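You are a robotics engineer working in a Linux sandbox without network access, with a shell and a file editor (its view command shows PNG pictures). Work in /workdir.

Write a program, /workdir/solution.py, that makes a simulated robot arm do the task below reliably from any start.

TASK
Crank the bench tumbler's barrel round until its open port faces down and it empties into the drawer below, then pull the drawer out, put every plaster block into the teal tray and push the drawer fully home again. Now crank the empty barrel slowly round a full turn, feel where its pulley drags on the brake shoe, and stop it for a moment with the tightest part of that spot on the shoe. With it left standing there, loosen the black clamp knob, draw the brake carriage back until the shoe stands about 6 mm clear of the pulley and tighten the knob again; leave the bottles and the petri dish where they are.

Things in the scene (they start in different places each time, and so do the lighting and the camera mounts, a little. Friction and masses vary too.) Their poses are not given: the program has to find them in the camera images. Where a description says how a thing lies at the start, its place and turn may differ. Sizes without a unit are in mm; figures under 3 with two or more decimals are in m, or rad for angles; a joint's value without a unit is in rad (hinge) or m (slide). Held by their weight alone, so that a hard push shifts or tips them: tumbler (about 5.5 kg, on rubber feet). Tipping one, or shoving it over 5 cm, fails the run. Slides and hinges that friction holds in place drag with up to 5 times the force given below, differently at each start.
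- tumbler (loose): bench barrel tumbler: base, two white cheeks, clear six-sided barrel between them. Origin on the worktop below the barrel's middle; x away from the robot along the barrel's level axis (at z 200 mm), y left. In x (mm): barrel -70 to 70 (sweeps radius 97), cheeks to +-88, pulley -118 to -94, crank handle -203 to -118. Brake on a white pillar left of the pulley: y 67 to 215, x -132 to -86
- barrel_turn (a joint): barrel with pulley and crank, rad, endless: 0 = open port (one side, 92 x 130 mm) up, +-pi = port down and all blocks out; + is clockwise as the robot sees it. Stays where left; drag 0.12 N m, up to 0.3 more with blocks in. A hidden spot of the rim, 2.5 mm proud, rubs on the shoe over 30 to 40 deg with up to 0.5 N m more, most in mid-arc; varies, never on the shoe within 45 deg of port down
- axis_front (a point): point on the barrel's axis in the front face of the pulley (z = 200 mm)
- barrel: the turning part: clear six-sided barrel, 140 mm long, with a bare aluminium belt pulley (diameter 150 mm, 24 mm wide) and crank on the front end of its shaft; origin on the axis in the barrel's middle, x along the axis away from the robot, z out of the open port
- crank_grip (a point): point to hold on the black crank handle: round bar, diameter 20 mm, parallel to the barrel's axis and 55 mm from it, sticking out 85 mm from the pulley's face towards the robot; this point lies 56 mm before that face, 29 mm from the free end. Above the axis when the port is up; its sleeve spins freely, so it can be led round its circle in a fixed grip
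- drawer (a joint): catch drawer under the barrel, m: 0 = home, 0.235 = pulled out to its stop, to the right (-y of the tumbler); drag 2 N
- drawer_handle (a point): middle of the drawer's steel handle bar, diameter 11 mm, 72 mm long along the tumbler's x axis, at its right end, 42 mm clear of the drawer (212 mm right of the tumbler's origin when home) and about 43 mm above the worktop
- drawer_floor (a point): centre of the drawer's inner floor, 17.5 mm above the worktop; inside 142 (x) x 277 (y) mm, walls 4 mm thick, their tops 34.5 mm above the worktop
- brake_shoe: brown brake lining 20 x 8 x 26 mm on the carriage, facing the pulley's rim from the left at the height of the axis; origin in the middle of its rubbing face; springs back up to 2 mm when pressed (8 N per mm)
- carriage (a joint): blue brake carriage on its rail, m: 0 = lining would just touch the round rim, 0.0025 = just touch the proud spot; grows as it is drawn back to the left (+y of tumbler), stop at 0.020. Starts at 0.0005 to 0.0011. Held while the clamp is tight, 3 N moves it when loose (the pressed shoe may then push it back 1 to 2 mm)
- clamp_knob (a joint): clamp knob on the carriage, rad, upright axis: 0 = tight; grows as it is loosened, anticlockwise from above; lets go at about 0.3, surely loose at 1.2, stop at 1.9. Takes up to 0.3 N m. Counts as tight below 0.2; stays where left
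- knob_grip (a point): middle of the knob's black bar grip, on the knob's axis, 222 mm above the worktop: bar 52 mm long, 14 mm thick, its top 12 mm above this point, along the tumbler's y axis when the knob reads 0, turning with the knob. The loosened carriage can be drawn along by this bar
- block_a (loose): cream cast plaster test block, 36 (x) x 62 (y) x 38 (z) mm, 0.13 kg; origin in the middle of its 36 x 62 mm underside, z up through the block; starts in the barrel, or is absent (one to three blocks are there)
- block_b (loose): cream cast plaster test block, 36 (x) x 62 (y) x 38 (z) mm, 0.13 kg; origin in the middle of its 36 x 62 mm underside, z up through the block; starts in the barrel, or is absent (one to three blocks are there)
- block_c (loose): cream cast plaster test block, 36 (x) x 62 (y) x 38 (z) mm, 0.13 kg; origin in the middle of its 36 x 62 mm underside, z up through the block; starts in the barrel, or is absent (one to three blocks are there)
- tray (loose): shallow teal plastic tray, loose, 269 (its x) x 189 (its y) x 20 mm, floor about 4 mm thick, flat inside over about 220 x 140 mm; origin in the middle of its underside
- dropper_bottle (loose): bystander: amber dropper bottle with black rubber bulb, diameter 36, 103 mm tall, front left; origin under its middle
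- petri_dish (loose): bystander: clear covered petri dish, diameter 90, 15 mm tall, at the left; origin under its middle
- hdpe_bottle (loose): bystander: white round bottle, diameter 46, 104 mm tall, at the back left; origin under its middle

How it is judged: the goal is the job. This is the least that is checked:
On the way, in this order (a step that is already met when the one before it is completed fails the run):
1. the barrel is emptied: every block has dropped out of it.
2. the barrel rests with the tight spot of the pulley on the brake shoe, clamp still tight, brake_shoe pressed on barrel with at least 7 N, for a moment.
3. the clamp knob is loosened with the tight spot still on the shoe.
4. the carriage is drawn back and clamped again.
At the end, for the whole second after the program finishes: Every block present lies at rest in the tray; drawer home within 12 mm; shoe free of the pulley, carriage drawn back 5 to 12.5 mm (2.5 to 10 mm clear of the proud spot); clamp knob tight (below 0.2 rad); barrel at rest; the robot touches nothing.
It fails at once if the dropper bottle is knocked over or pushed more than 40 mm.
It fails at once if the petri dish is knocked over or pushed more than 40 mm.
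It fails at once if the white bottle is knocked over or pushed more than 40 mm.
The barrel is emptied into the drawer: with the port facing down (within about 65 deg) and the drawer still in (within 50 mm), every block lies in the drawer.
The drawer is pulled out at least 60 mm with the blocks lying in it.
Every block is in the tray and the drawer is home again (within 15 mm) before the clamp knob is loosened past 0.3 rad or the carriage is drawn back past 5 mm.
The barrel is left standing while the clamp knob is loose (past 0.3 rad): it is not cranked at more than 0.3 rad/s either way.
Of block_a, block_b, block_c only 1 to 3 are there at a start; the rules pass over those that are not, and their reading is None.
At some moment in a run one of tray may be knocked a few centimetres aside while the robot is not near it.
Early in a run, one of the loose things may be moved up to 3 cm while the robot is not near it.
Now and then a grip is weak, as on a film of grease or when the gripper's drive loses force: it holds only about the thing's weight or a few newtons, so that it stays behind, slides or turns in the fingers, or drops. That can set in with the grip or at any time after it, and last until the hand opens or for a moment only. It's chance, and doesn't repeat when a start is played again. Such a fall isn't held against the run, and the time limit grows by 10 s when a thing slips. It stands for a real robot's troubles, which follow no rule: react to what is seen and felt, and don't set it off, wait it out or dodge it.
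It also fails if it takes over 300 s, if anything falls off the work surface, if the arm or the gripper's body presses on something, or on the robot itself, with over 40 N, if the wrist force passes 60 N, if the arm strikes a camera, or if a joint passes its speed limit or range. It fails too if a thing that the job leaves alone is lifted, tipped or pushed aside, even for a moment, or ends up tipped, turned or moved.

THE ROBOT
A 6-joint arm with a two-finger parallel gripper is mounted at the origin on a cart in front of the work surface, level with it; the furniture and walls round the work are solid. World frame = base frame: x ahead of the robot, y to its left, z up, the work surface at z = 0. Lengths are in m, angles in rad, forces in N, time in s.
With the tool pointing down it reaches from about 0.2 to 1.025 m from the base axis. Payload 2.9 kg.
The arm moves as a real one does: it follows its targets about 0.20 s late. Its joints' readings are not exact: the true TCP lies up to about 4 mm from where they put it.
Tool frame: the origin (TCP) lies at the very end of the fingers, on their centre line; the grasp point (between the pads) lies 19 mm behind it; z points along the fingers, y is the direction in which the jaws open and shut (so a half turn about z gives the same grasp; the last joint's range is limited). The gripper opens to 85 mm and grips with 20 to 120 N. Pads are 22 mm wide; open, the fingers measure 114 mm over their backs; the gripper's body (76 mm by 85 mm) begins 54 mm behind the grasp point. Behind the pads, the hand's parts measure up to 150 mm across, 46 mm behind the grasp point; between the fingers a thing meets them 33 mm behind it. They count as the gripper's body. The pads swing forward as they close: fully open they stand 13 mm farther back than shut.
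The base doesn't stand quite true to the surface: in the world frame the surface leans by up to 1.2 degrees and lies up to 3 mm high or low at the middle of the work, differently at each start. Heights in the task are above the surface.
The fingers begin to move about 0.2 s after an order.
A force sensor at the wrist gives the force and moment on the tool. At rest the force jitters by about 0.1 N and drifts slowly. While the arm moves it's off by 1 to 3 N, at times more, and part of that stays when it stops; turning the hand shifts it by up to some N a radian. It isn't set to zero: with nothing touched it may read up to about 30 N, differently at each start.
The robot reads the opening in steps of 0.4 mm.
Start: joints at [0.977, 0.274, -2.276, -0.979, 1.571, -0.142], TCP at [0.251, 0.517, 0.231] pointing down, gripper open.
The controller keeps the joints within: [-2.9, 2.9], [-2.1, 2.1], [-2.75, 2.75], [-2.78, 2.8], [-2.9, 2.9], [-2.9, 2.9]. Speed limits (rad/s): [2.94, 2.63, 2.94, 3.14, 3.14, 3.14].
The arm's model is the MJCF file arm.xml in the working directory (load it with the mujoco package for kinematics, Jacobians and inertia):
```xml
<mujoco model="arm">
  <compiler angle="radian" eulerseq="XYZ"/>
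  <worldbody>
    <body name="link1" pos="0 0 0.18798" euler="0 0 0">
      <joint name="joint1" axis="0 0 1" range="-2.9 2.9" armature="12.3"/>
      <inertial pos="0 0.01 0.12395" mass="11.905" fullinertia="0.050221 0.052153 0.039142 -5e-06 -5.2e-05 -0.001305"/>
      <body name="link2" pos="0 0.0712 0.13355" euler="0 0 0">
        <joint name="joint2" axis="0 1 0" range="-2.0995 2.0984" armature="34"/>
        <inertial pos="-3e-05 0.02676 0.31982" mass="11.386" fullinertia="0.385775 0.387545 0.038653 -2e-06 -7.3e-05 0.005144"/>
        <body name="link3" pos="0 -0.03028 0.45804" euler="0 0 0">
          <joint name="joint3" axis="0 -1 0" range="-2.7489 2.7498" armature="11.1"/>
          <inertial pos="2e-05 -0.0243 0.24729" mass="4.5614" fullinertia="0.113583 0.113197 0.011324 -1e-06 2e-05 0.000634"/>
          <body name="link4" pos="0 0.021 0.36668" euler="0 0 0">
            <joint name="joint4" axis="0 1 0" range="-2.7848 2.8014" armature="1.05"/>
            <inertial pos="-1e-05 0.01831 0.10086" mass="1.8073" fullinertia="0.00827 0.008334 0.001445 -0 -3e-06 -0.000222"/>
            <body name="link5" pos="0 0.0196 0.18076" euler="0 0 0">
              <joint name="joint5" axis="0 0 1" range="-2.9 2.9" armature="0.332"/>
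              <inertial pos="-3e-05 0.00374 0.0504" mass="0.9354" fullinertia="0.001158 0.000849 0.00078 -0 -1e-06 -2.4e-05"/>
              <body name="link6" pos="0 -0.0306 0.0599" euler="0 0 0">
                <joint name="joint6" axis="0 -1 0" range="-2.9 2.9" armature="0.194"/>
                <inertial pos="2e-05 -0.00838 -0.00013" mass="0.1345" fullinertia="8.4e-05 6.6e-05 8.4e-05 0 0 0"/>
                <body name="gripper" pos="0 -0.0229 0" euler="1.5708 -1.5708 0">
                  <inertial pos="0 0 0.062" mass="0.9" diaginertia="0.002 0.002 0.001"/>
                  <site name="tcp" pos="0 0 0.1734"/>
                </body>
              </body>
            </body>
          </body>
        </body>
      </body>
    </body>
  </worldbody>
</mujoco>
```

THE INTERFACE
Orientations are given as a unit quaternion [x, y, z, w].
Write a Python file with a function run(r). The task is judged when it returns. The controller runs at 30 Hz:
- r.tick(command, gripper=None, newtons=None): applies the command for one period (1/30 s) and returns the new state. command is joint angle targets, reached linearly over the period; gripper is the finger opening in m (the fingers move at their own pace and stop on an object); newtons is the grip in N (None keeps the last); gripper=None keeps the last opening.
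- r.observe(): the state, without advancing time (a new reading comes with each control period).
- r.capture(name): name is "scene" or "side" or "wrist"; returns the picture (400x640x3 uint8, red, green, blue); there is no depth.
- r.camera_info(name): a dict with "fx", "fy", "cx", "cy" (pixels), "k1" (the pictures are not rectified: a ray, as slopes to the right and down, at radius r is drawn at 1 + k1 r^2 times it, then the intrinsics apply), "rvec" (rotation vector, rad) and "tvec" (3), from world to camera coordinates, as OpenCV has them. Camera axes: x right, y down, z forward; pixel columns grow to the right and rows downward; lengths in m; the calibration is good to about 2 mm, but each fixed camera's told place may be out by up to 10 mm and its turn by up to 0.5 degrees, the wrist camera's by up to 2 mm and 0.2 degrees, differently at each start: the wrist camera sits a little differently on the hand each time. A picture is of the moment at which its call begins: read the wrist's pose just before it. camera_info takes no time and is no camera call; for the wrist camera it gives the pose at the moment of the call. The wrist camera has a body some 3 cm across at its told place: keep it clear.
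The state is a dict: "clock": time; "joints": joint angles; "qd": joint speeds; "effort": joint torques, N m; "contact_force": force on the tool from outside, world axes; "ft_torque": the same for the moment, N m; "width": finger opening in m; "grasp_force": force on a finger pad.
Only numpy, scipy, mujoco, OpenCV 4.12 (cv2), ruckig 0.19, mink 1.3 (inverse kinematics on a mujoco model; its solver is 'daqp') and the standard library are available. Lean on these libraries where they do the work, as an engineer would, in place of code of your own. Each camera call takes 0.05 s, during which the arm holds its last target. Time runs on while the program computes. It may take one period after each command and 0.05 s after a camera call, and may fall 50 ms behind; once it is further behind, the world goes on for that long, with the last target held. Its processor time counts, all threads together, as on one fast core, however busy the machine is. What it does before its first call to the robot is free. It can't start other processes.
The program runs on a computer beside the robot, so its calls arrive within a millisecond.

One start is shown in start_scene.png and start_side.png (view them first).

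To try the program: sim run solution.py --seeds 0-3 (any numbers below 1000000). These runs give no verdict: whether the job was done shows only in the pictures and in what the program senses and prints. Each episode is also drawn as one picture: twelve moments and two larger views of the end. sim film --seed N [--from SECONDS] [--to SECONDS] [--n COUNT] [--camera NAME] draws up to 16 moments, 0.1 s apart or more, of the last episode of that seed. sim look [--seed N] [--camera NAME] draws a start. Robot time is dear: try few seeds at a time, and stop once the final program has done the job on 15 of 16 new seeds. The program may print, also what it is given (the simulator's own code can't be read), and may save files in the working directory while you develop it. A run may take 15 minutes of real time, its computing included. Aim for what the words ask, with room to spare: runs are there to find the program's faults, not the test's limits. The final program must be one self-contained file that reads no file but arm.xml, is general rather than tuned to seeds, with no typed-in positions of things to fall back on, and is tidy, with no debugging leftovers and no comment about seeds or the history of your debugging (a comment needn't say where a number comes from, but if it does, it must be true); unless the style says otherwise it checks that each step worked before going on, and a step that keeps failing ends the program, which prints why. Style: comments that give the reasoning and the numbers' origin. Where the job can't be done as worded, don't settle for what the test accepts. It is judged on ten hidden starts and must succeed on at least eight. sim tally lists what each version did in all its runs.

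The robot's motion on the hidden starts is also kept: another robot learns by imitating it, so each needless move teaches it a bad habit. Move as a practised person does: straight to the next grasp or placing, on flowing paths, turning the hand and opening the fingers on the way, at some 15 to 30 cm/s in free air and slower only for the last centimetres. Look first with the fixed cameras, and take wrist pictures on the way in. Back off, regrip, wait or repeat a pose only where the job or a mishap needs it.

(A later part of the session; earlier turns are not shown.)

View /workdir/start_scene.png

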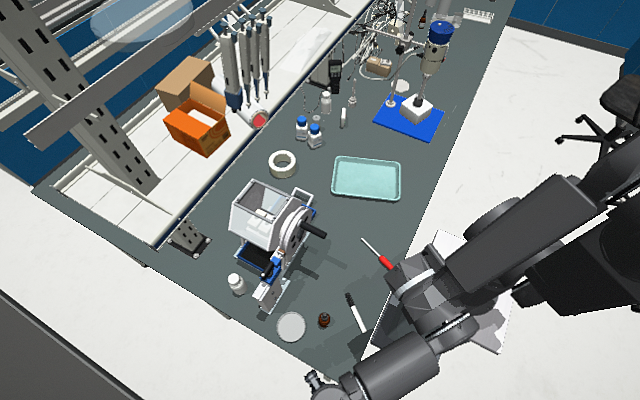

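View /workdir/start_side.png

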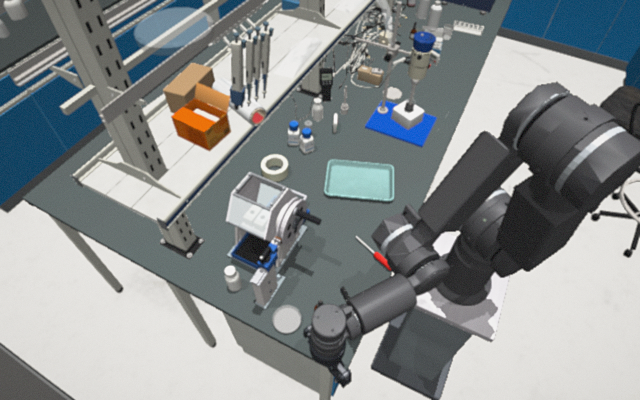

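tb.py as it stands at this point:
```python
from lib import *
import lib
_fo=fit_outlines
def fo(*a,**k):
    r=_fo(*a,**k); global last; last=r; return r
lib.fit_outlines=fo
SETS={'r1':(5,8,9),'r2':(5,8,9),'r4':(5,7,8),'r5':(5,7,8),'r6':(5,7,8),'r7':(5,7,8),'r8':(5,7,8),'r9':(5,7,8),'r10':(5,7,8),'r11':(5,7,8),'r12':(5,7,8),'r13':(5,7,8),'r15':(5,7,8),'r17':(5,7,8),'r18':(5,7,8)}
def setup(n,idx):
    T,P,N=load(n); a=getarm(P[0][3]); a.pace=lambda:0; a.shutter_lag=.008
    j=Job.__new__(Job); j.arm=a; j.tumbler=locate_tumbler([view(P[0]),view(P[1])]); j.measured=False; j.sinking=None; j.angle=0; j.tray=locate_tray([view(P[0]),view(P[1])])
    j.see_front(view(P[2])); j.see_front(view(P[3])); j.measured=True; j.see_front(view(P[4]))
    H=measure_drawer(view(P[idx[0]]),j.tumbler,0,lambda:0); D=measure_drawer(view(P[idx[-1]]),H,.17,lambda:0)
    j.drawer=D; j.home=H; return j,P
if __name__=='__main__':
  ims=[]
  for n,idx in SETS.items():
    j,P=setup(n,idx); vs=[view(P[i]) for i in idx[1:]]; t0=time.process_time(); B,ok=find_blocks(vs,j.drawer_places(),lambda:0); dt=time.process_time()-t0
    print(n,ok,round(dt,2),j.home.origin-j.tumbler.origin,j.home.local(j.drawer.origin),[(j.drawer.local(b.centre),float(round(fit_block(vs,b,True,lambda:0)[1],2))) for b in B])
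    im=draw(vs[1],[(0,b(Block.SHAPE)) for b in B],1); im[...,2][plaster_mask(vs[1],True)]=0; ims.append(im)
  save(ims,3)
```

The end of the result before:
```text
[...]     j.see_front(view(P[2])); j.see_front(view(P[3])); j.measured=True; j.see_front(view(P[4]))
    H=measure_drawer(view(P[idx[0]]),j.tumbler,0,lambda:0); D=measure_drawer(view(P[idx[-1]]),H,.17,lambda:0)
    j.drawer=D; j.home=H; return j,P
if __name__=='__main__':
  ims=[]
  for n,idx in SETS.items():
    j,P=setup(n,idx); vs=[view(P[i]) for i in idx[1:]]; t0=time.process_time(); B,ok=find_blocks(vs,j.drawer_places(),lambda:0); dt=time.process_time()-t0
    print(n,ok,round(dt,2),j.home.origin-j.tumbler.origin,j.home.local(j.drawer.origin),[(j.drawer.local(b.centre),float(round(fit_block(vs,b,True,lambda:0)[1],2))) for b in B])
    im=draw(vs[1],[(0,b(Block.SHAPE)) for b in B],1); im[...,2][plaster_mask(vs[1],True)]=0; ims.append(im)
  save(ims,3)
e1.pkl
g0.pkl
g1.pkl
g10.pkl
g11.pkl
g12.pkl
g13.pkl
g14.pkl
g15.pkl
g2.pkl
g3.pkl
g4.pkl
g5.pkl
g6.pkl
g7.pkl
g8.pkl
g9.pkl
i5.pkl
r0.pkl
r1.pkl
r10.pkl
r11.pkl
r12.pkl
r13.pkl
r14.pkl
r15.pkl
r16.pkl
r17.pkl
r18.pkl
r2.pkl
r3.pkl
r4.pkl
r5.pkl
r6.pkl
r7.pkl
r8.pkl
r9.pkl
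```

```bash
cd /workdir && cat > ft.py <<'E'
from tb import *
for n,idx in SETS.items():
    j,P=setup(n,idx); vs=[view(P[i]) for i in idx[1:]]
    B,ok=find_blocks(vs,j.drawer_places(),lambda:0)
    print(n,'free %.3f'%(j.free_travel()+.01),'pulled %.3f'%j.travel,'blocks y',[round(float(j.drawer.local(b.centre)[1]),3) for b in B],'tray',j.home.local(j.tray.origin)[:2], round(float(wrap(j.tray.p[5]-j.home.p[5])),2))
E
python3 ft.py
```

```text
r1 free 0.149 pulled 0.170 blocks y [-0.047] tray [-0.1918 -0.3836] 2.87
r2 free 1.010 pulled 0.230 blocks y [-0.063] tray [-0.2505 -0.4665] 0.07
r4 free 0.165 pulled 0.159 blocks y [-0.084] tray [-0.1107 -0.4834] 2.03
r5 free 0.046 pulled 0.152 blocks y [-0.047, -0.045, -0.047] tray [-0.1777 -0.29  ] 2.94
r6 free 0.082 pulled 0.152 blocks y [-0.043, -0.047] tray [-0.1898 -0.3422] -0.01
r7 free 0.132 pulled 0.152 blocks y [-0.068, -0.045] tray [-0.1762 -0.3209] 1.92
r8 free 0.162 pulled 0.151 blocks y [-0.049, -0.049] tray [-0.2116 -0.3613] 2.61
r9 free 1.010 pulled 0.230 blocks y [-0.048] tray [-0.2509 -0.2958] 0.96
r10 free 0.075 pulled 0.150 blocks y [-0.048, -0.048, -0.048] tray [-0.1952 -0.3486] 1.28
r11 free 0.095 pulled 0.154 blocks y [-0.072, -0.045, -0.051] tray [-0.1546 -0.3273] 2.12
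r12 free 0.232 pulled 0.224 blocks y [-0.046, -0.049, -0.045] tray [-0.2282 -0.4097] 2.51
r13 free 0.154 pulled 0.153 blocks y [-0.048, -0.047] tray [-0.1623 -0.4551] 0.51
r15 free 0.094 pulled 0.150 blocks y [-0.048, -0.049, -0.048] tray [-0.2112 -0.3504] 0.09
r17 free 0.054 pulled 0.152 blocks y [-0.073, -0.071] tray [-0.2135 -0.2688] 0.58
r18 free 1.010 pulled 0.224 blocks y [-0.048, -0.047] tray [-0.1986 -0.3705] 1.62
```

```bash
cd /workdir && sim run solution.py --seeds 108-111
```

```text
seed 108: ran (69.81 s, 0.46 s of it while the program computed)
  peaks (forces smoothed over 0.04 s; joint_speed as a share of its limit): {'wrist_N': 23.55, 'joint_speed': 0.57}
  printed:
    1 block(s) in the drawer
    a block slipped from the fingers
    1 block(s) in the tray
    the drawer is -0.8 mm from home
    the tight spot, at 98 deg, adds 9.6 N; 9.4 N on stopping
    the carriage is at 0.8 mm, the knob at 0.00 rad
    the carriage is at 9.7 mm, the knob at -0.02 rad
    done
seed 109: ran (63.18 s, 0.31 s of it while the program computed)
  peaks (forces smoothed over 0.04 s; joint_speed as a share of its limit): {'wrist_N': 23.12, 'joint_speed': 0.55}
  printed:
    1 block(s) in the drawer
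    1 block(s) in the tray
    the drawer is -2.5 mm from home
    the tight spot, at 69 deg, adds 9.3 N; 8.9 N on stopping
    the carriage is at 0.8 mm, the knob at 0.00 rad
    the carriage is at 7.8 mm, the knob at -0.01 rad
    done
seed 110: ran (75.92 s, 0.47 s of it while the program computed)
  peaks (forces smoothed over 0.04 s; joint_speed as a share of its limit): {'wrist_N': 23.83, 'joint_speed': 0.59}
  printed:
    3 block(s) in the drawer
    3 block(s) in the tray
    the drawer is -1.5 mm from home
    the tight spot, at -88 deg, adds 13.4 N; 12.7 N on stopping
    the carriage is at 0.8 mm, the knob at 0.00 rad
    the carriage is at 9.1 mm, the knob at -0.01 rad
    done
seed 111: ran (75.95 s, 0.25 s of it while the program computed)
  peaks (forces smoothed over 0.04 s; joint_speed as a share of its limit): {'wrist_N': 22.38, 'joint_speed': 0.54}
  printed:
    2 block(s) in the drawer
    a block slipped from the fingers
    2 block(s) in the tray
    the drawer is -2.1 mm from home
    the tight spot, at 90 deg, adds 9.1 N; 8.3 N on stopping
    the carriage is at 0.8 mm, the knob at 0.00 rad
    the carriage is at 7.7 mm, the knob at -0.01 rad
    done
seed 108 drawn, picture: /workdir/pics/film_57_108.png
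seed 109 drawn, picture: /workdir/pics/film_57_109.png
seed 110 drawn, picture: /workdir/pics/film_57_110.png
seed 111 drawn, picture: /workdir/pics/film_57_111.png
4 run
```

View /workdir/pics/film_57_108.png

View /workdir/pics/film_57_109.png

View /workdir/pics/film_57_110.png

View /workdir/pics/film_57_111.png

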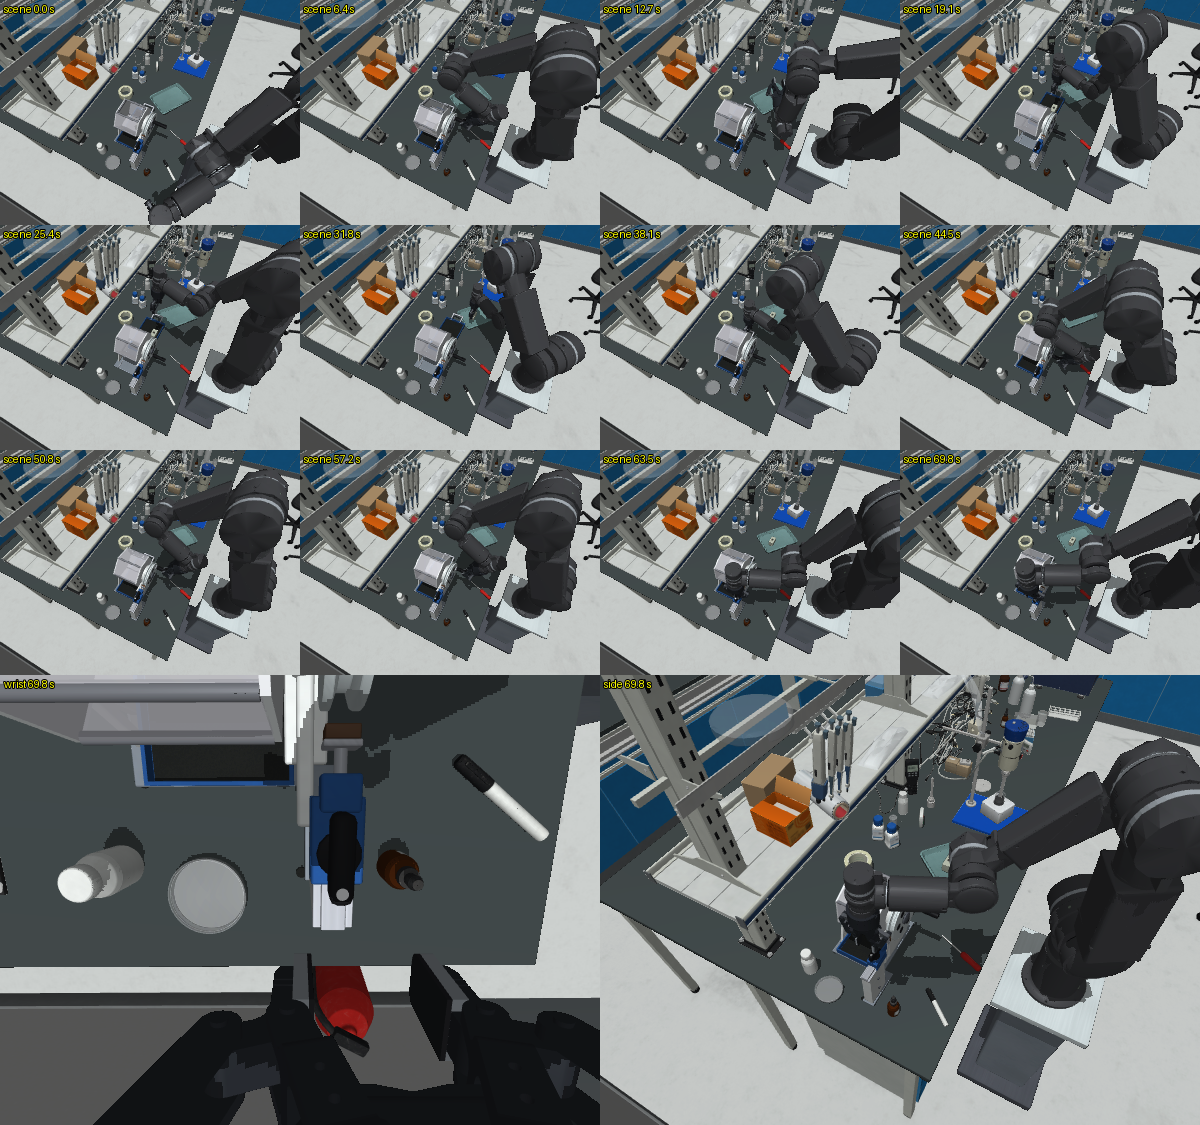

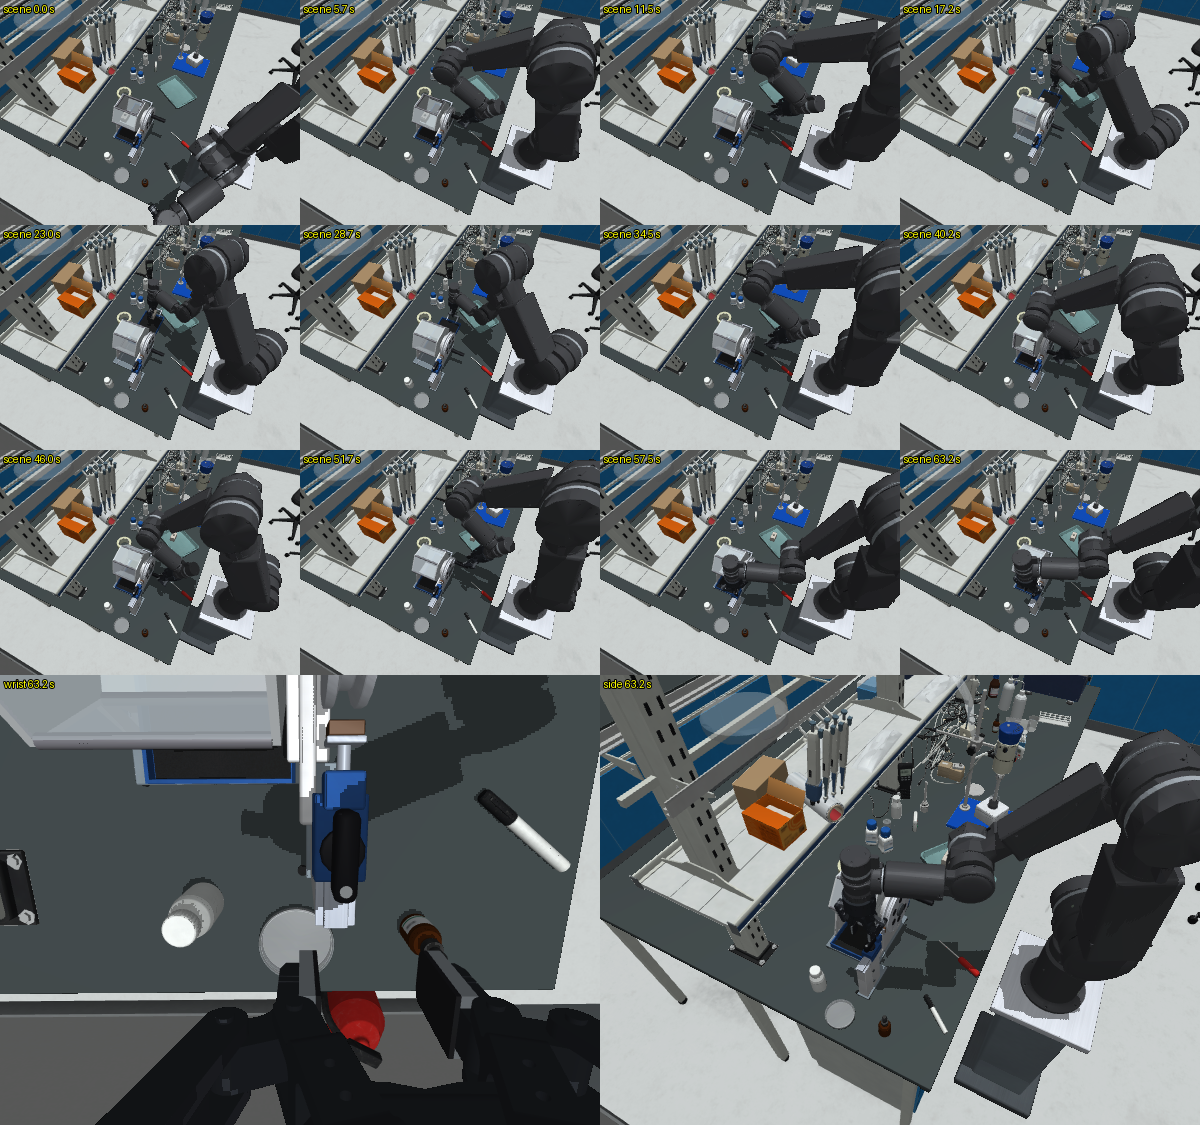

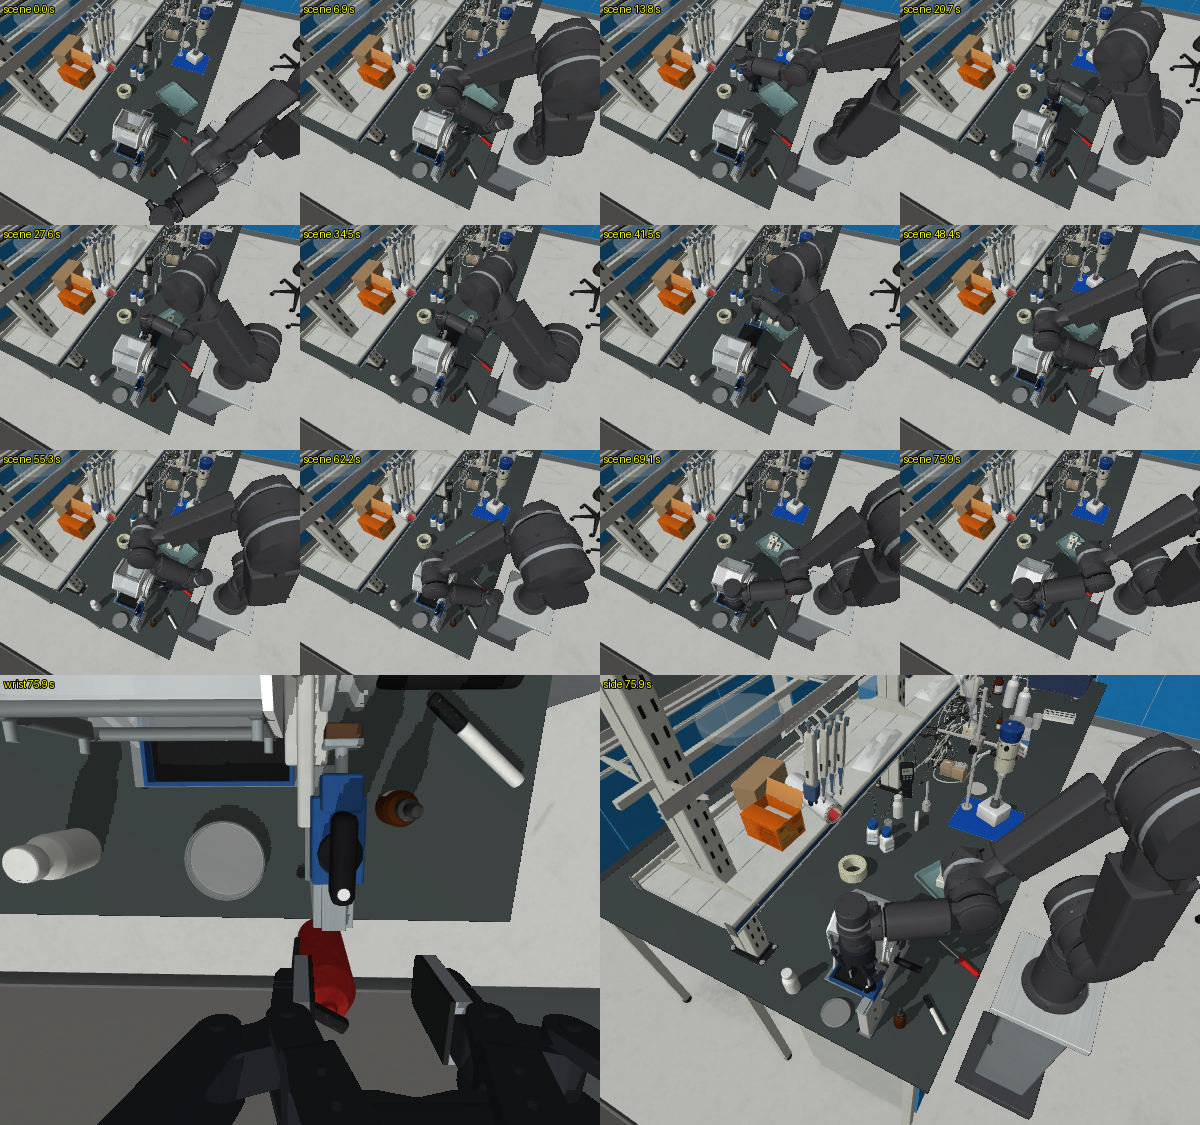

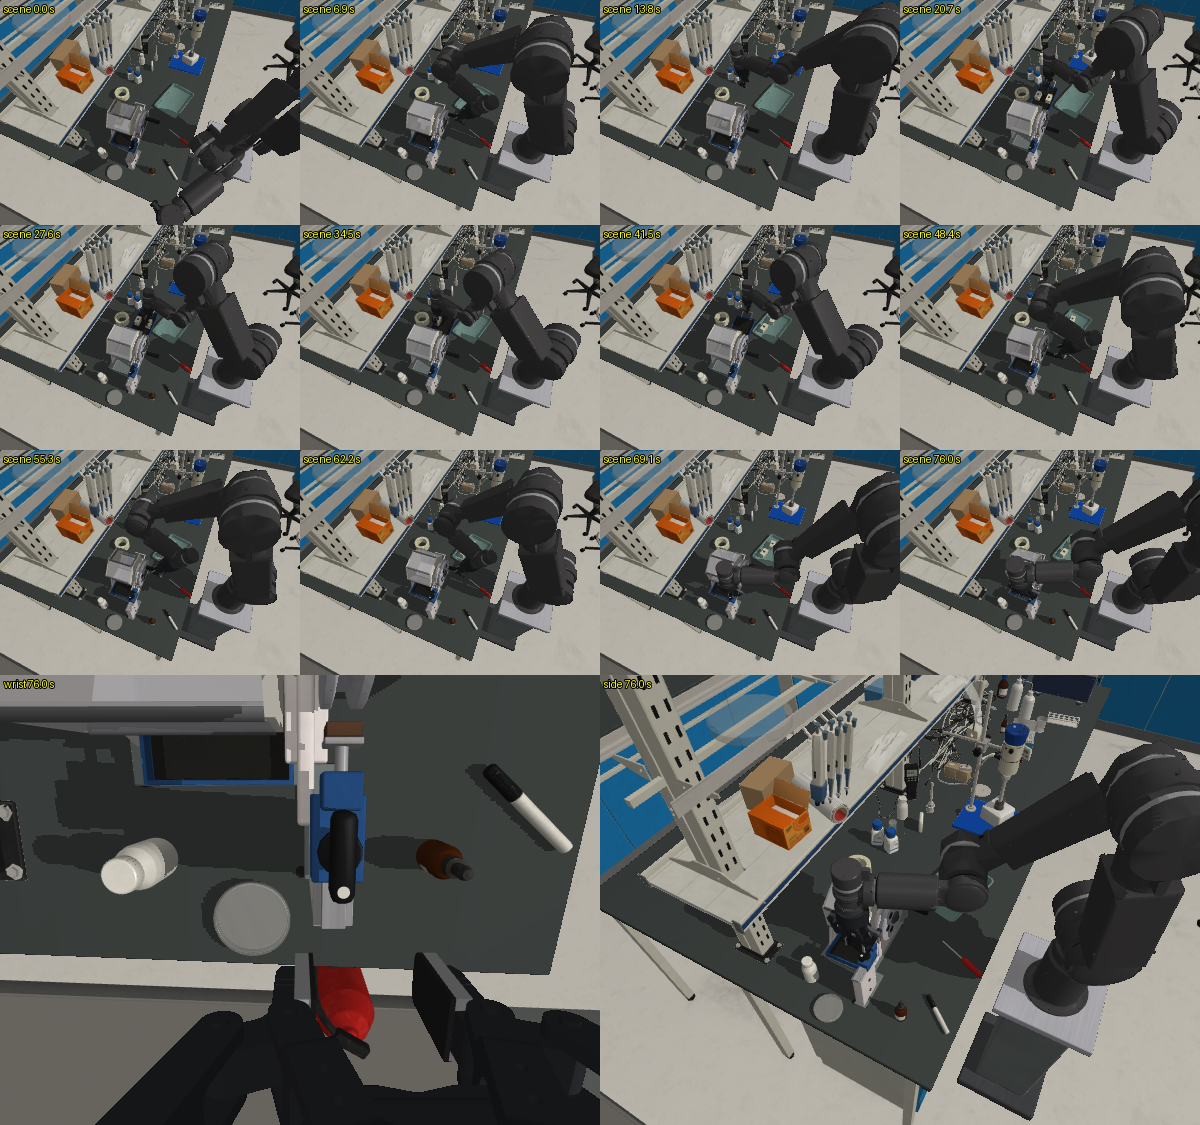

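```bash
cd /workdir && sim film --seed 108 --from 20.5 --to 24.5 --n 12 --camera wrist; sim film --seed 111 --from 21.5 --to 25.5 --n 12 --camera wrist; sim run solution.py --seeds 112-115
```

```text
picture: /workdir/pics/part_1_108.png
picture: /workdir/pics/part_2_111.png
seed 112: ran (70.18 s, 0.38 s of it while the program computed)
  peaks (forces smoothed over 0.04 s; joint_speed as a share of its limit): {'wrist_N': 27.42, 'joint_speed': 0.58}
  printed:
    2 block(s) in the drawer
    2 block(s) in the tray
    the drawer is -2.3 mm from home
    the tight spot, at 93 deg, adds 9.9 N; 8.8 N on stopping
    the carriage is at 0.8 mm, the knob at 0.00 rad
    the carriage is at 9.0 mm, the knob at -0.01 rad
    done
seed 113: ran (61.68 s, 0.33 s of it while the program computed)
  peaks (forces smoothed over 0.04 s; joint_speed as a share of its limit): {'wrist_N': 26.33, 'joint_speed': 0.55}
  printed:
    1 block(s) in the drawer
    1 block(s) in the tray
    the drawer is -1.3 mm from home
    the tight spot, at -116 deg, adds 11.5 N; 11.2 N on stopping
    the carriage is at 0.8 mm, the knob at -0.00 rad
    the carriage is at 9.5 mm, the knob at -0.02 rad
    done
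seed 114: ran (70.77 s, 0.35 s of it while the program computed)
  peaks (forces smoothed over 0.04 s; joint_speed as a share of its limit): {'wrist_N': 29.66, 'joint_speed': 0.56}
  printed:
    2 block(s) in the drawer
    2 block(s) in the tray
    the drawer is -1.9 mm from home
    the tight spot, at -34 deg, adds 12.0 N; 11.6 N on stopping
    the carriage is at 0.8 mm, the knob at 0.00 rad
    the carriage is at 9.1 mm, the knob at -0.02 rad
    done
seed 115: ran (62.31 s, 0.49 s of it while the program computed)
  peaks (forces smoothed over 0.04 s; joint_speed as a share of its limit): {'wrist_N': 31.17, 'joint_speed': 0.57}
  printed:
    1 block(s) in the drawer
    1 block(s) in the tray
    the drawer is -0.9 mm from home
    the tight spot, at 88 deg, adds 9.5 N; 8.3 N on stopping
    the carriage is at 0.8 mm, the knob at 0.00 rad
    the carriage is at 9.1 mm, the knob at -0.02 rad
    done
seed 112 drawn, picture: /workdir/pics/film_61_112.png
seed 113 drawn, picture: /workdir/pics/film_61_113.png
seed 114 drawn, picture: /workdir/pics/film_61_114.png
seed 115 drawn, picture: /workdir/pics/film_61_115.png
4 run
```

View /workdir/pics/part_1_108.png

View /workdir/pics/part_2_111.png

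View /workdir/pics/film_61_112.png

View /workdir/pics/film_61_113.png

View /workdir/pics/film_61_114.png

View /workdir/pics/film_61_115.png

```bash
cd /workdir && sim tally; grep -n -i "seed\|debug\|open(" solution.py; awk 'length>120' solution.py | wc -l
```

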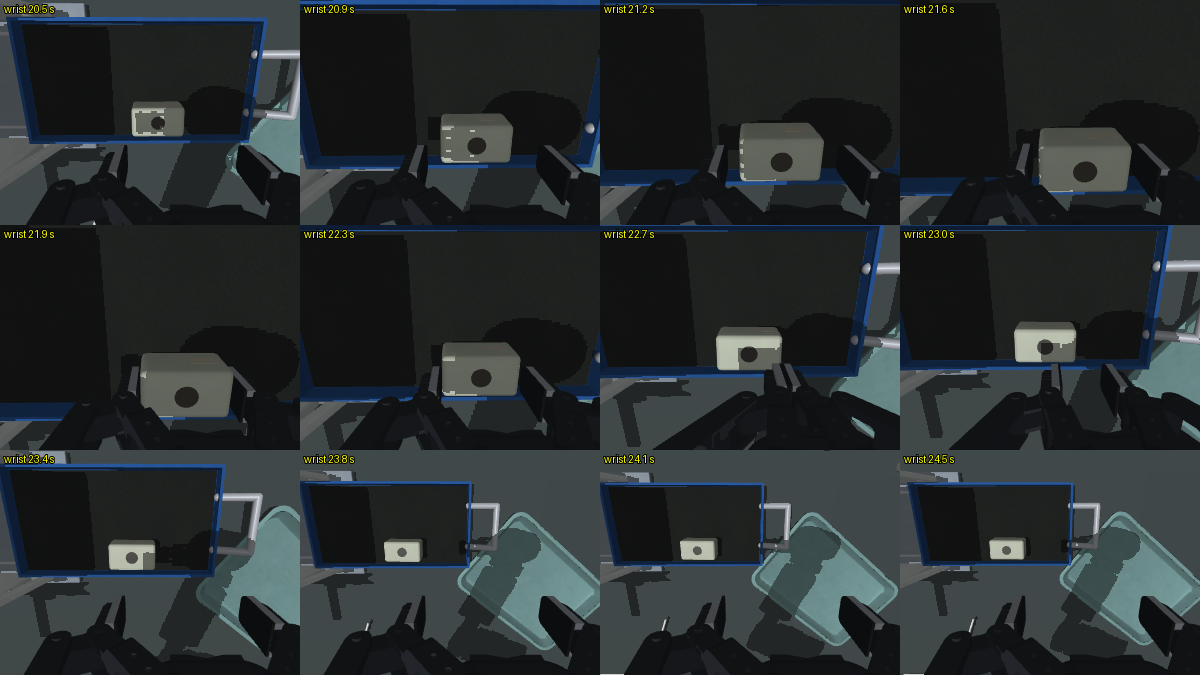

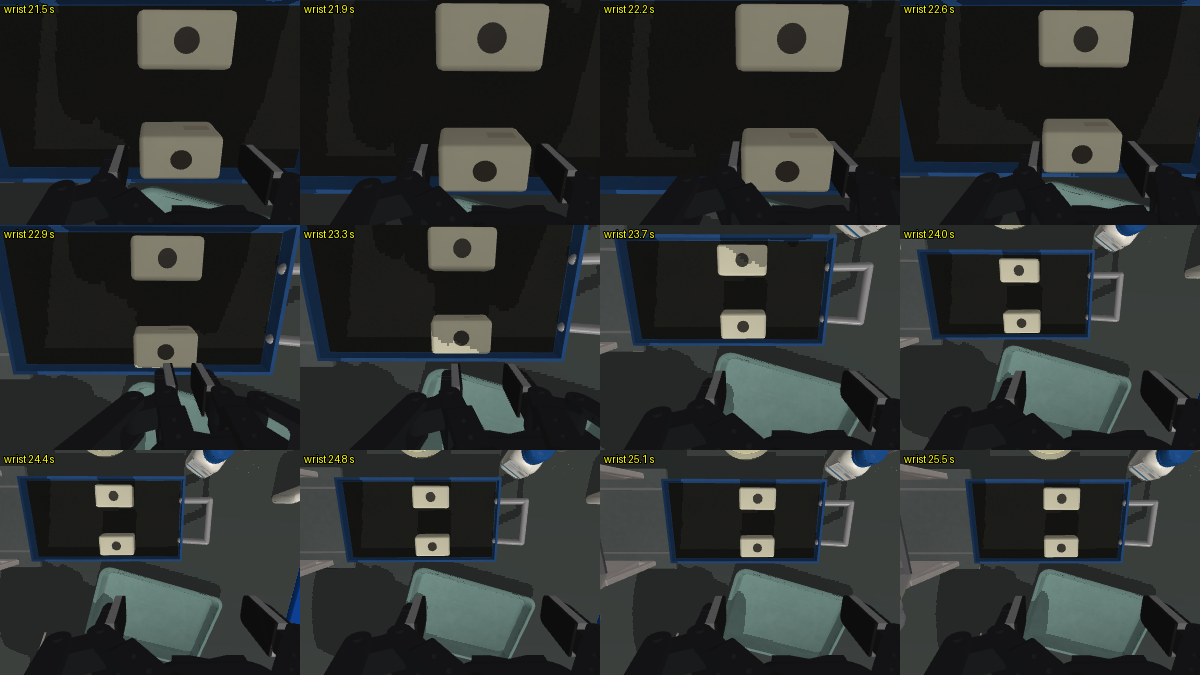

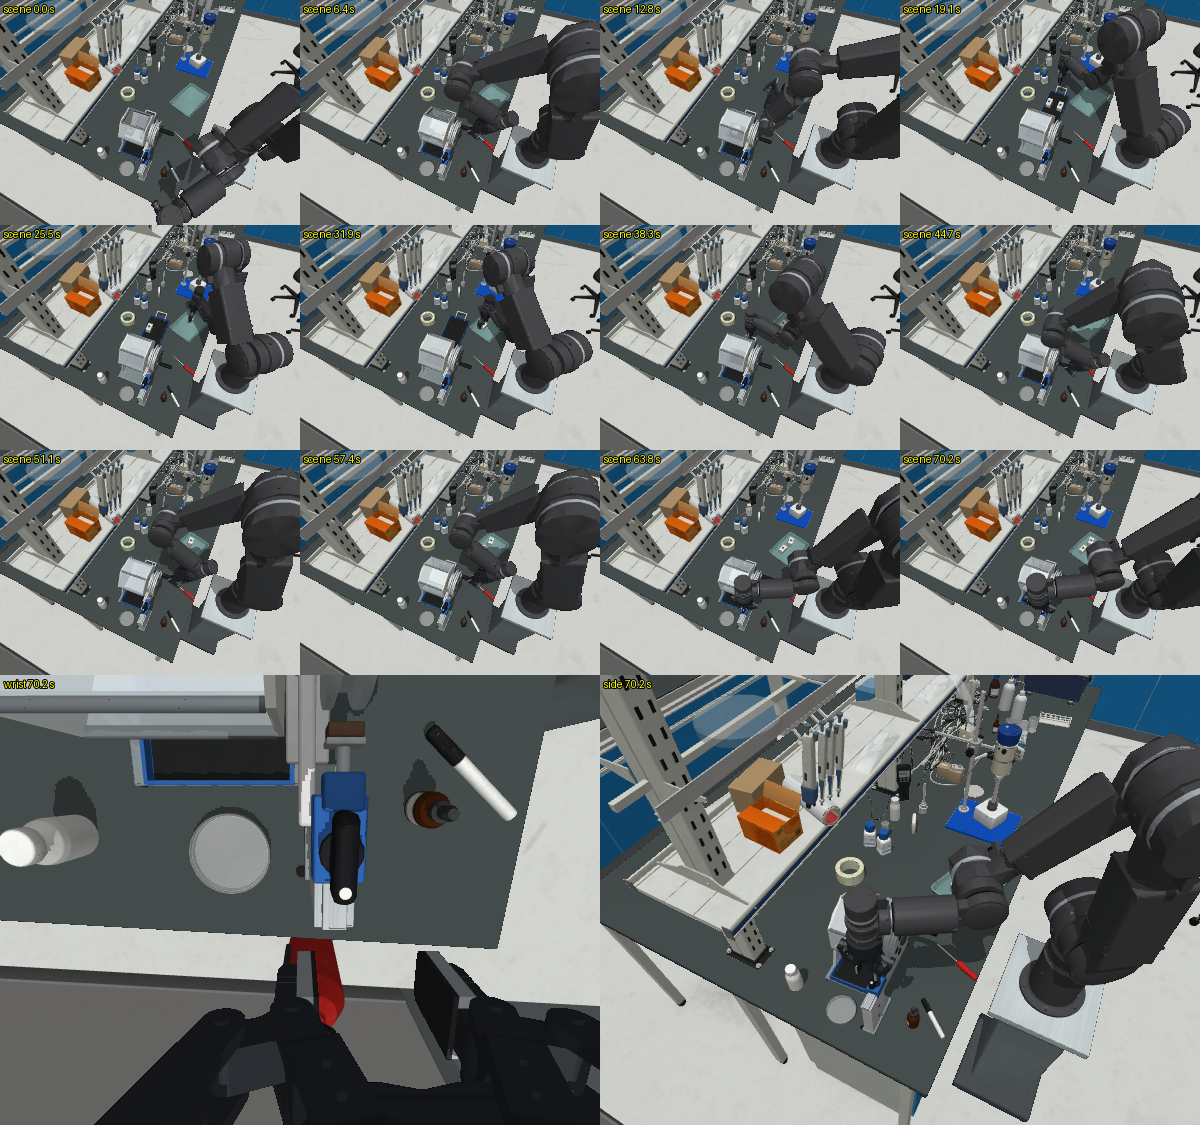

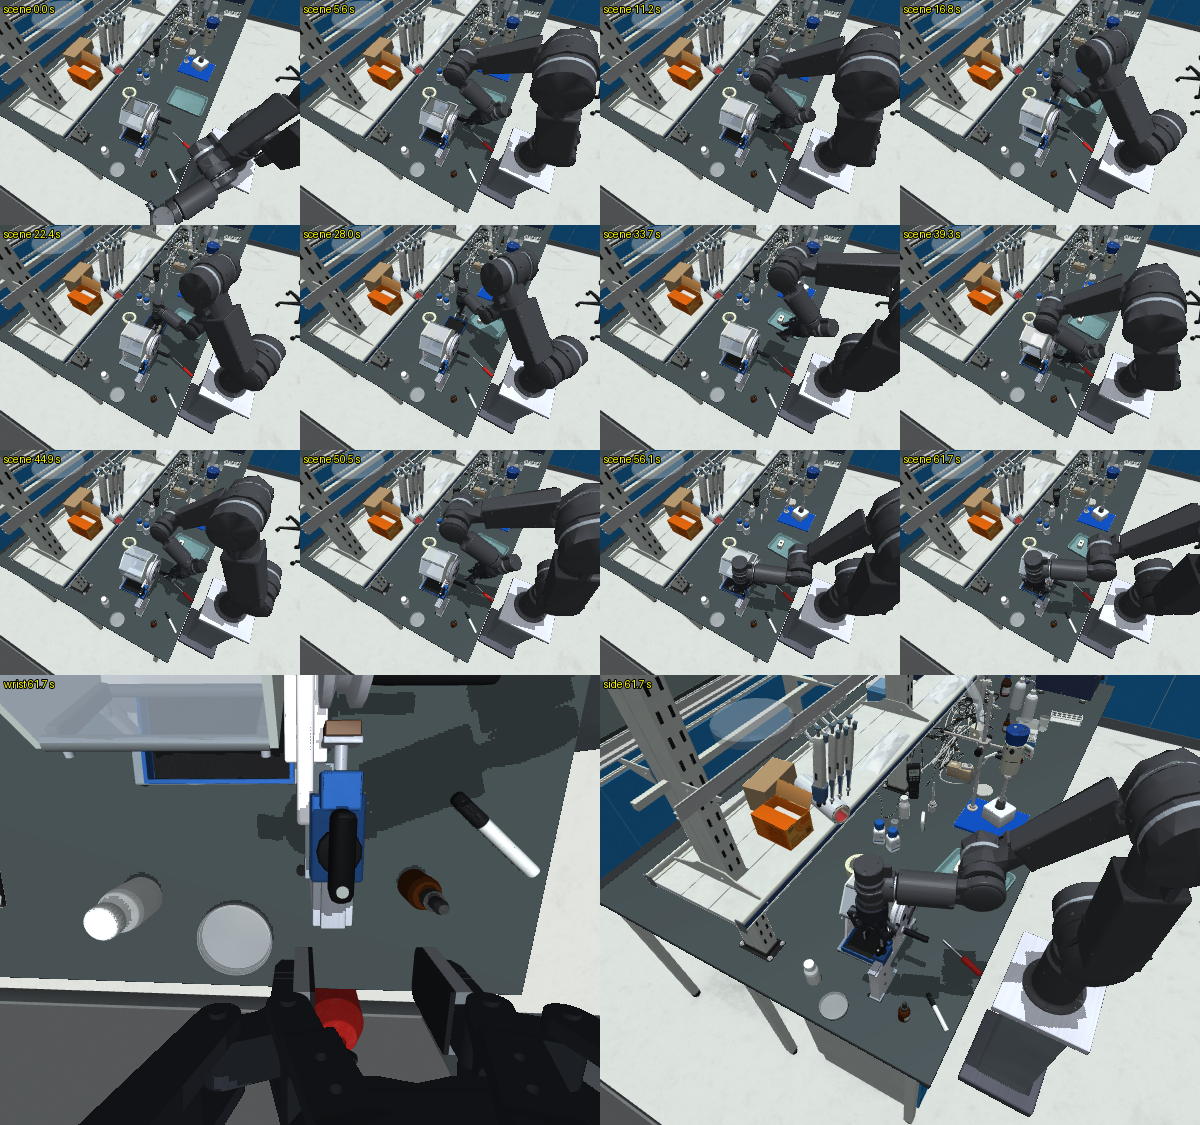

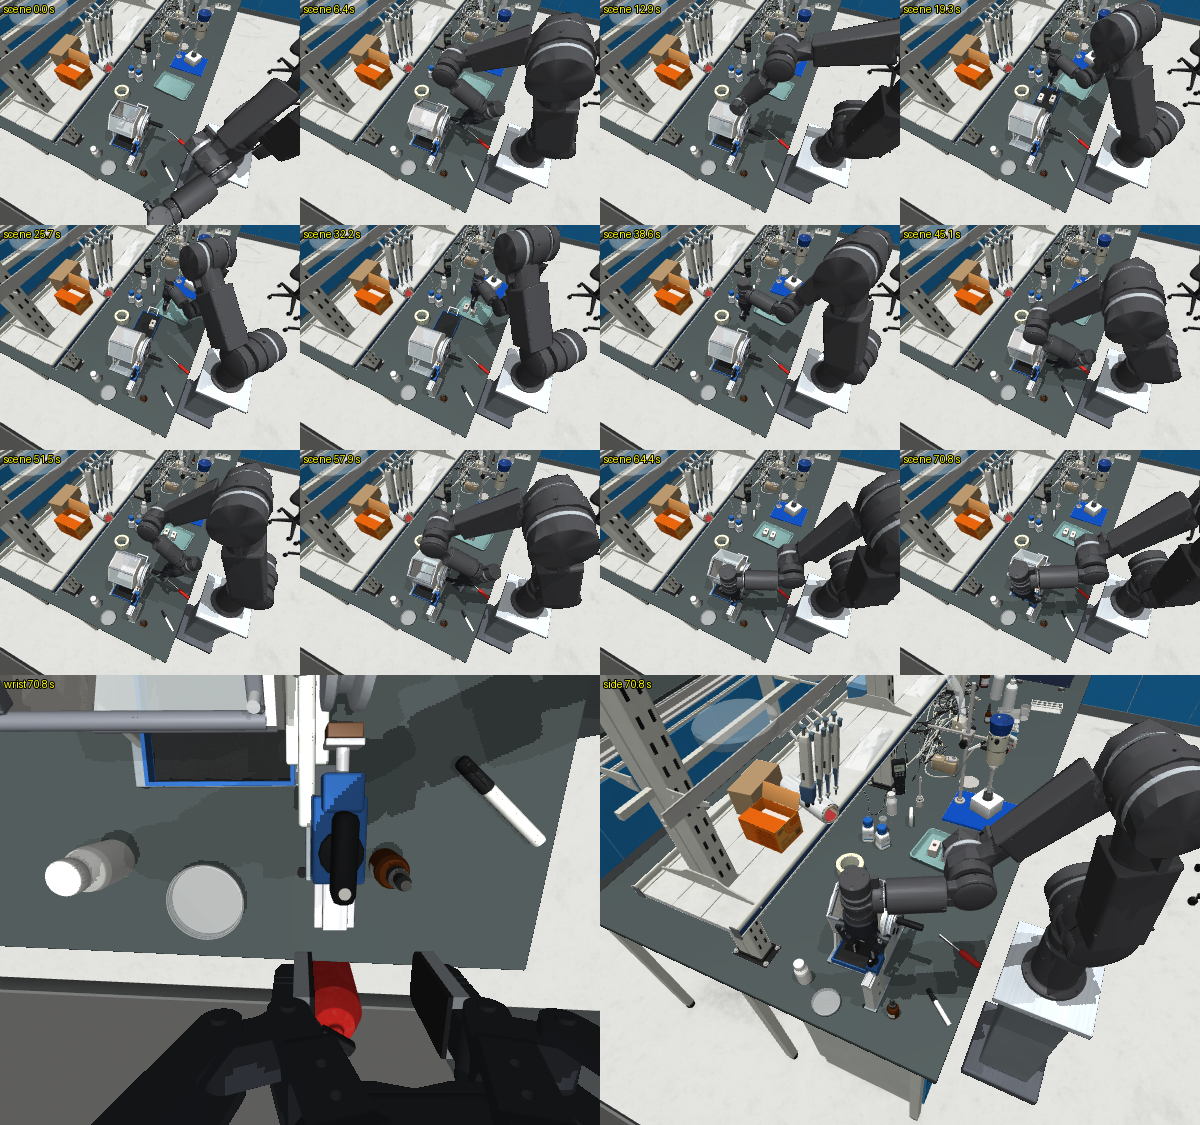

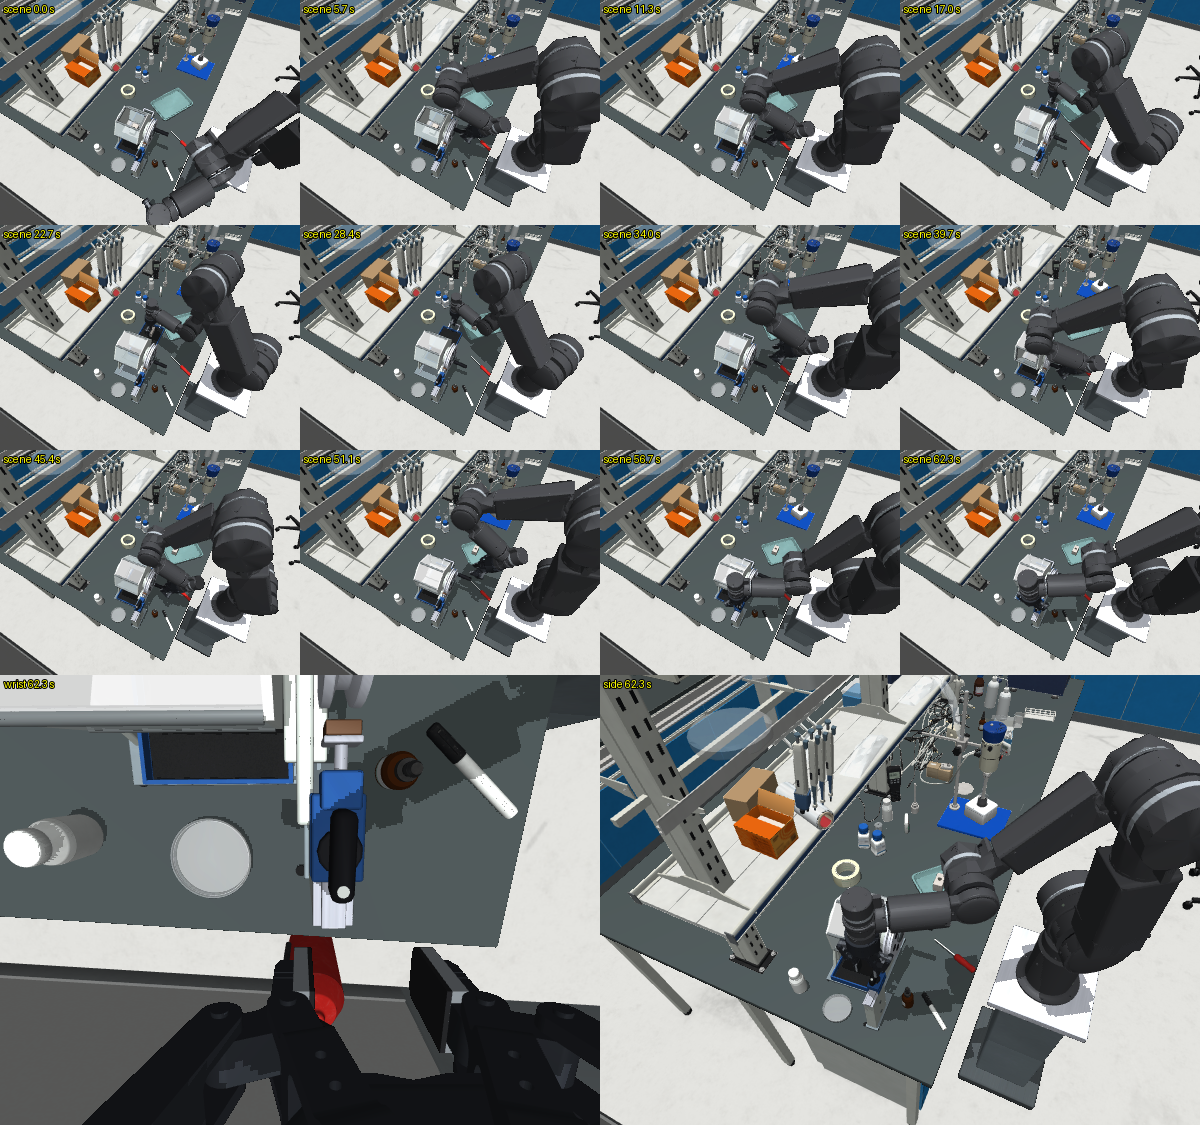

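```text
versions 1-4: 20 runs
version 5, dev.py: 1 runs, on seeds 3; peak wrist force 61 N, highest fall 0 mm, largest shift of a thing to be left alone 0 mm
version 6, dev.py: 1 runs, on seeds 5; peak wrist force 1 N, highest fall 0 mm, largest shift of a thing to be left alone 0 mm
version 7, dev.py: 1 runs, on seeds 3; peak wrist force 53 N, highest fall 51 mm, largest shift of a thing to be left alone 0 mm
version 8, dev.py: 1 runs, on seeds 3; peak wrist force 23 N, highest fall 57 mm, largest shift of a thing to be left alone 0 mm
version 9, dev.py: 1 runs, on seeds 0; peak wrist force 25 N, highest fall 64 mm, largest shift of a thing to be left alone 0 mm
version 10, dev.py: 2 runs, on seeds 1-2; peak wrist force 40 N, highest fall 41 mm, largest shift of a thing to be left alone 0 mm
version 11, dev.py: 4 runs, on seeds 4-7; peak wrist force 74 N, highest fall 62 mm, largest shift of a thing to be left alone 0 mm
version 12, dev.py: 2 runs, on seeds 5-6; peak wrist force 41 N, highest fall 63 mm, largest shift of a thing to be left alone 0 mm
version 13, dev.py: 4 runs, on seeds 8-10,15; peak wrist force 29 N, highest fall 61 mm, largest shift of a thing to be left alone 0 mm
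version 14, dev.py: 4 runs, on seeds 11-13,15; peak wrist force 30 N, highest fall 65 mm, largest shift of a thing to be left alone 0 mm
version 15, dev.py: 4 runs, on seeds 14,16-18; peak wrist force 28 N, highest fall 64 mm, largest shift of a thing to be left alone 0 mm
version 16, solution.py as it stands: 16 runs, on seeds 100-115; peak wrist force 32 N, highest fall 66 mm, largest shift of a thing to be left alone 0 mm
0
```

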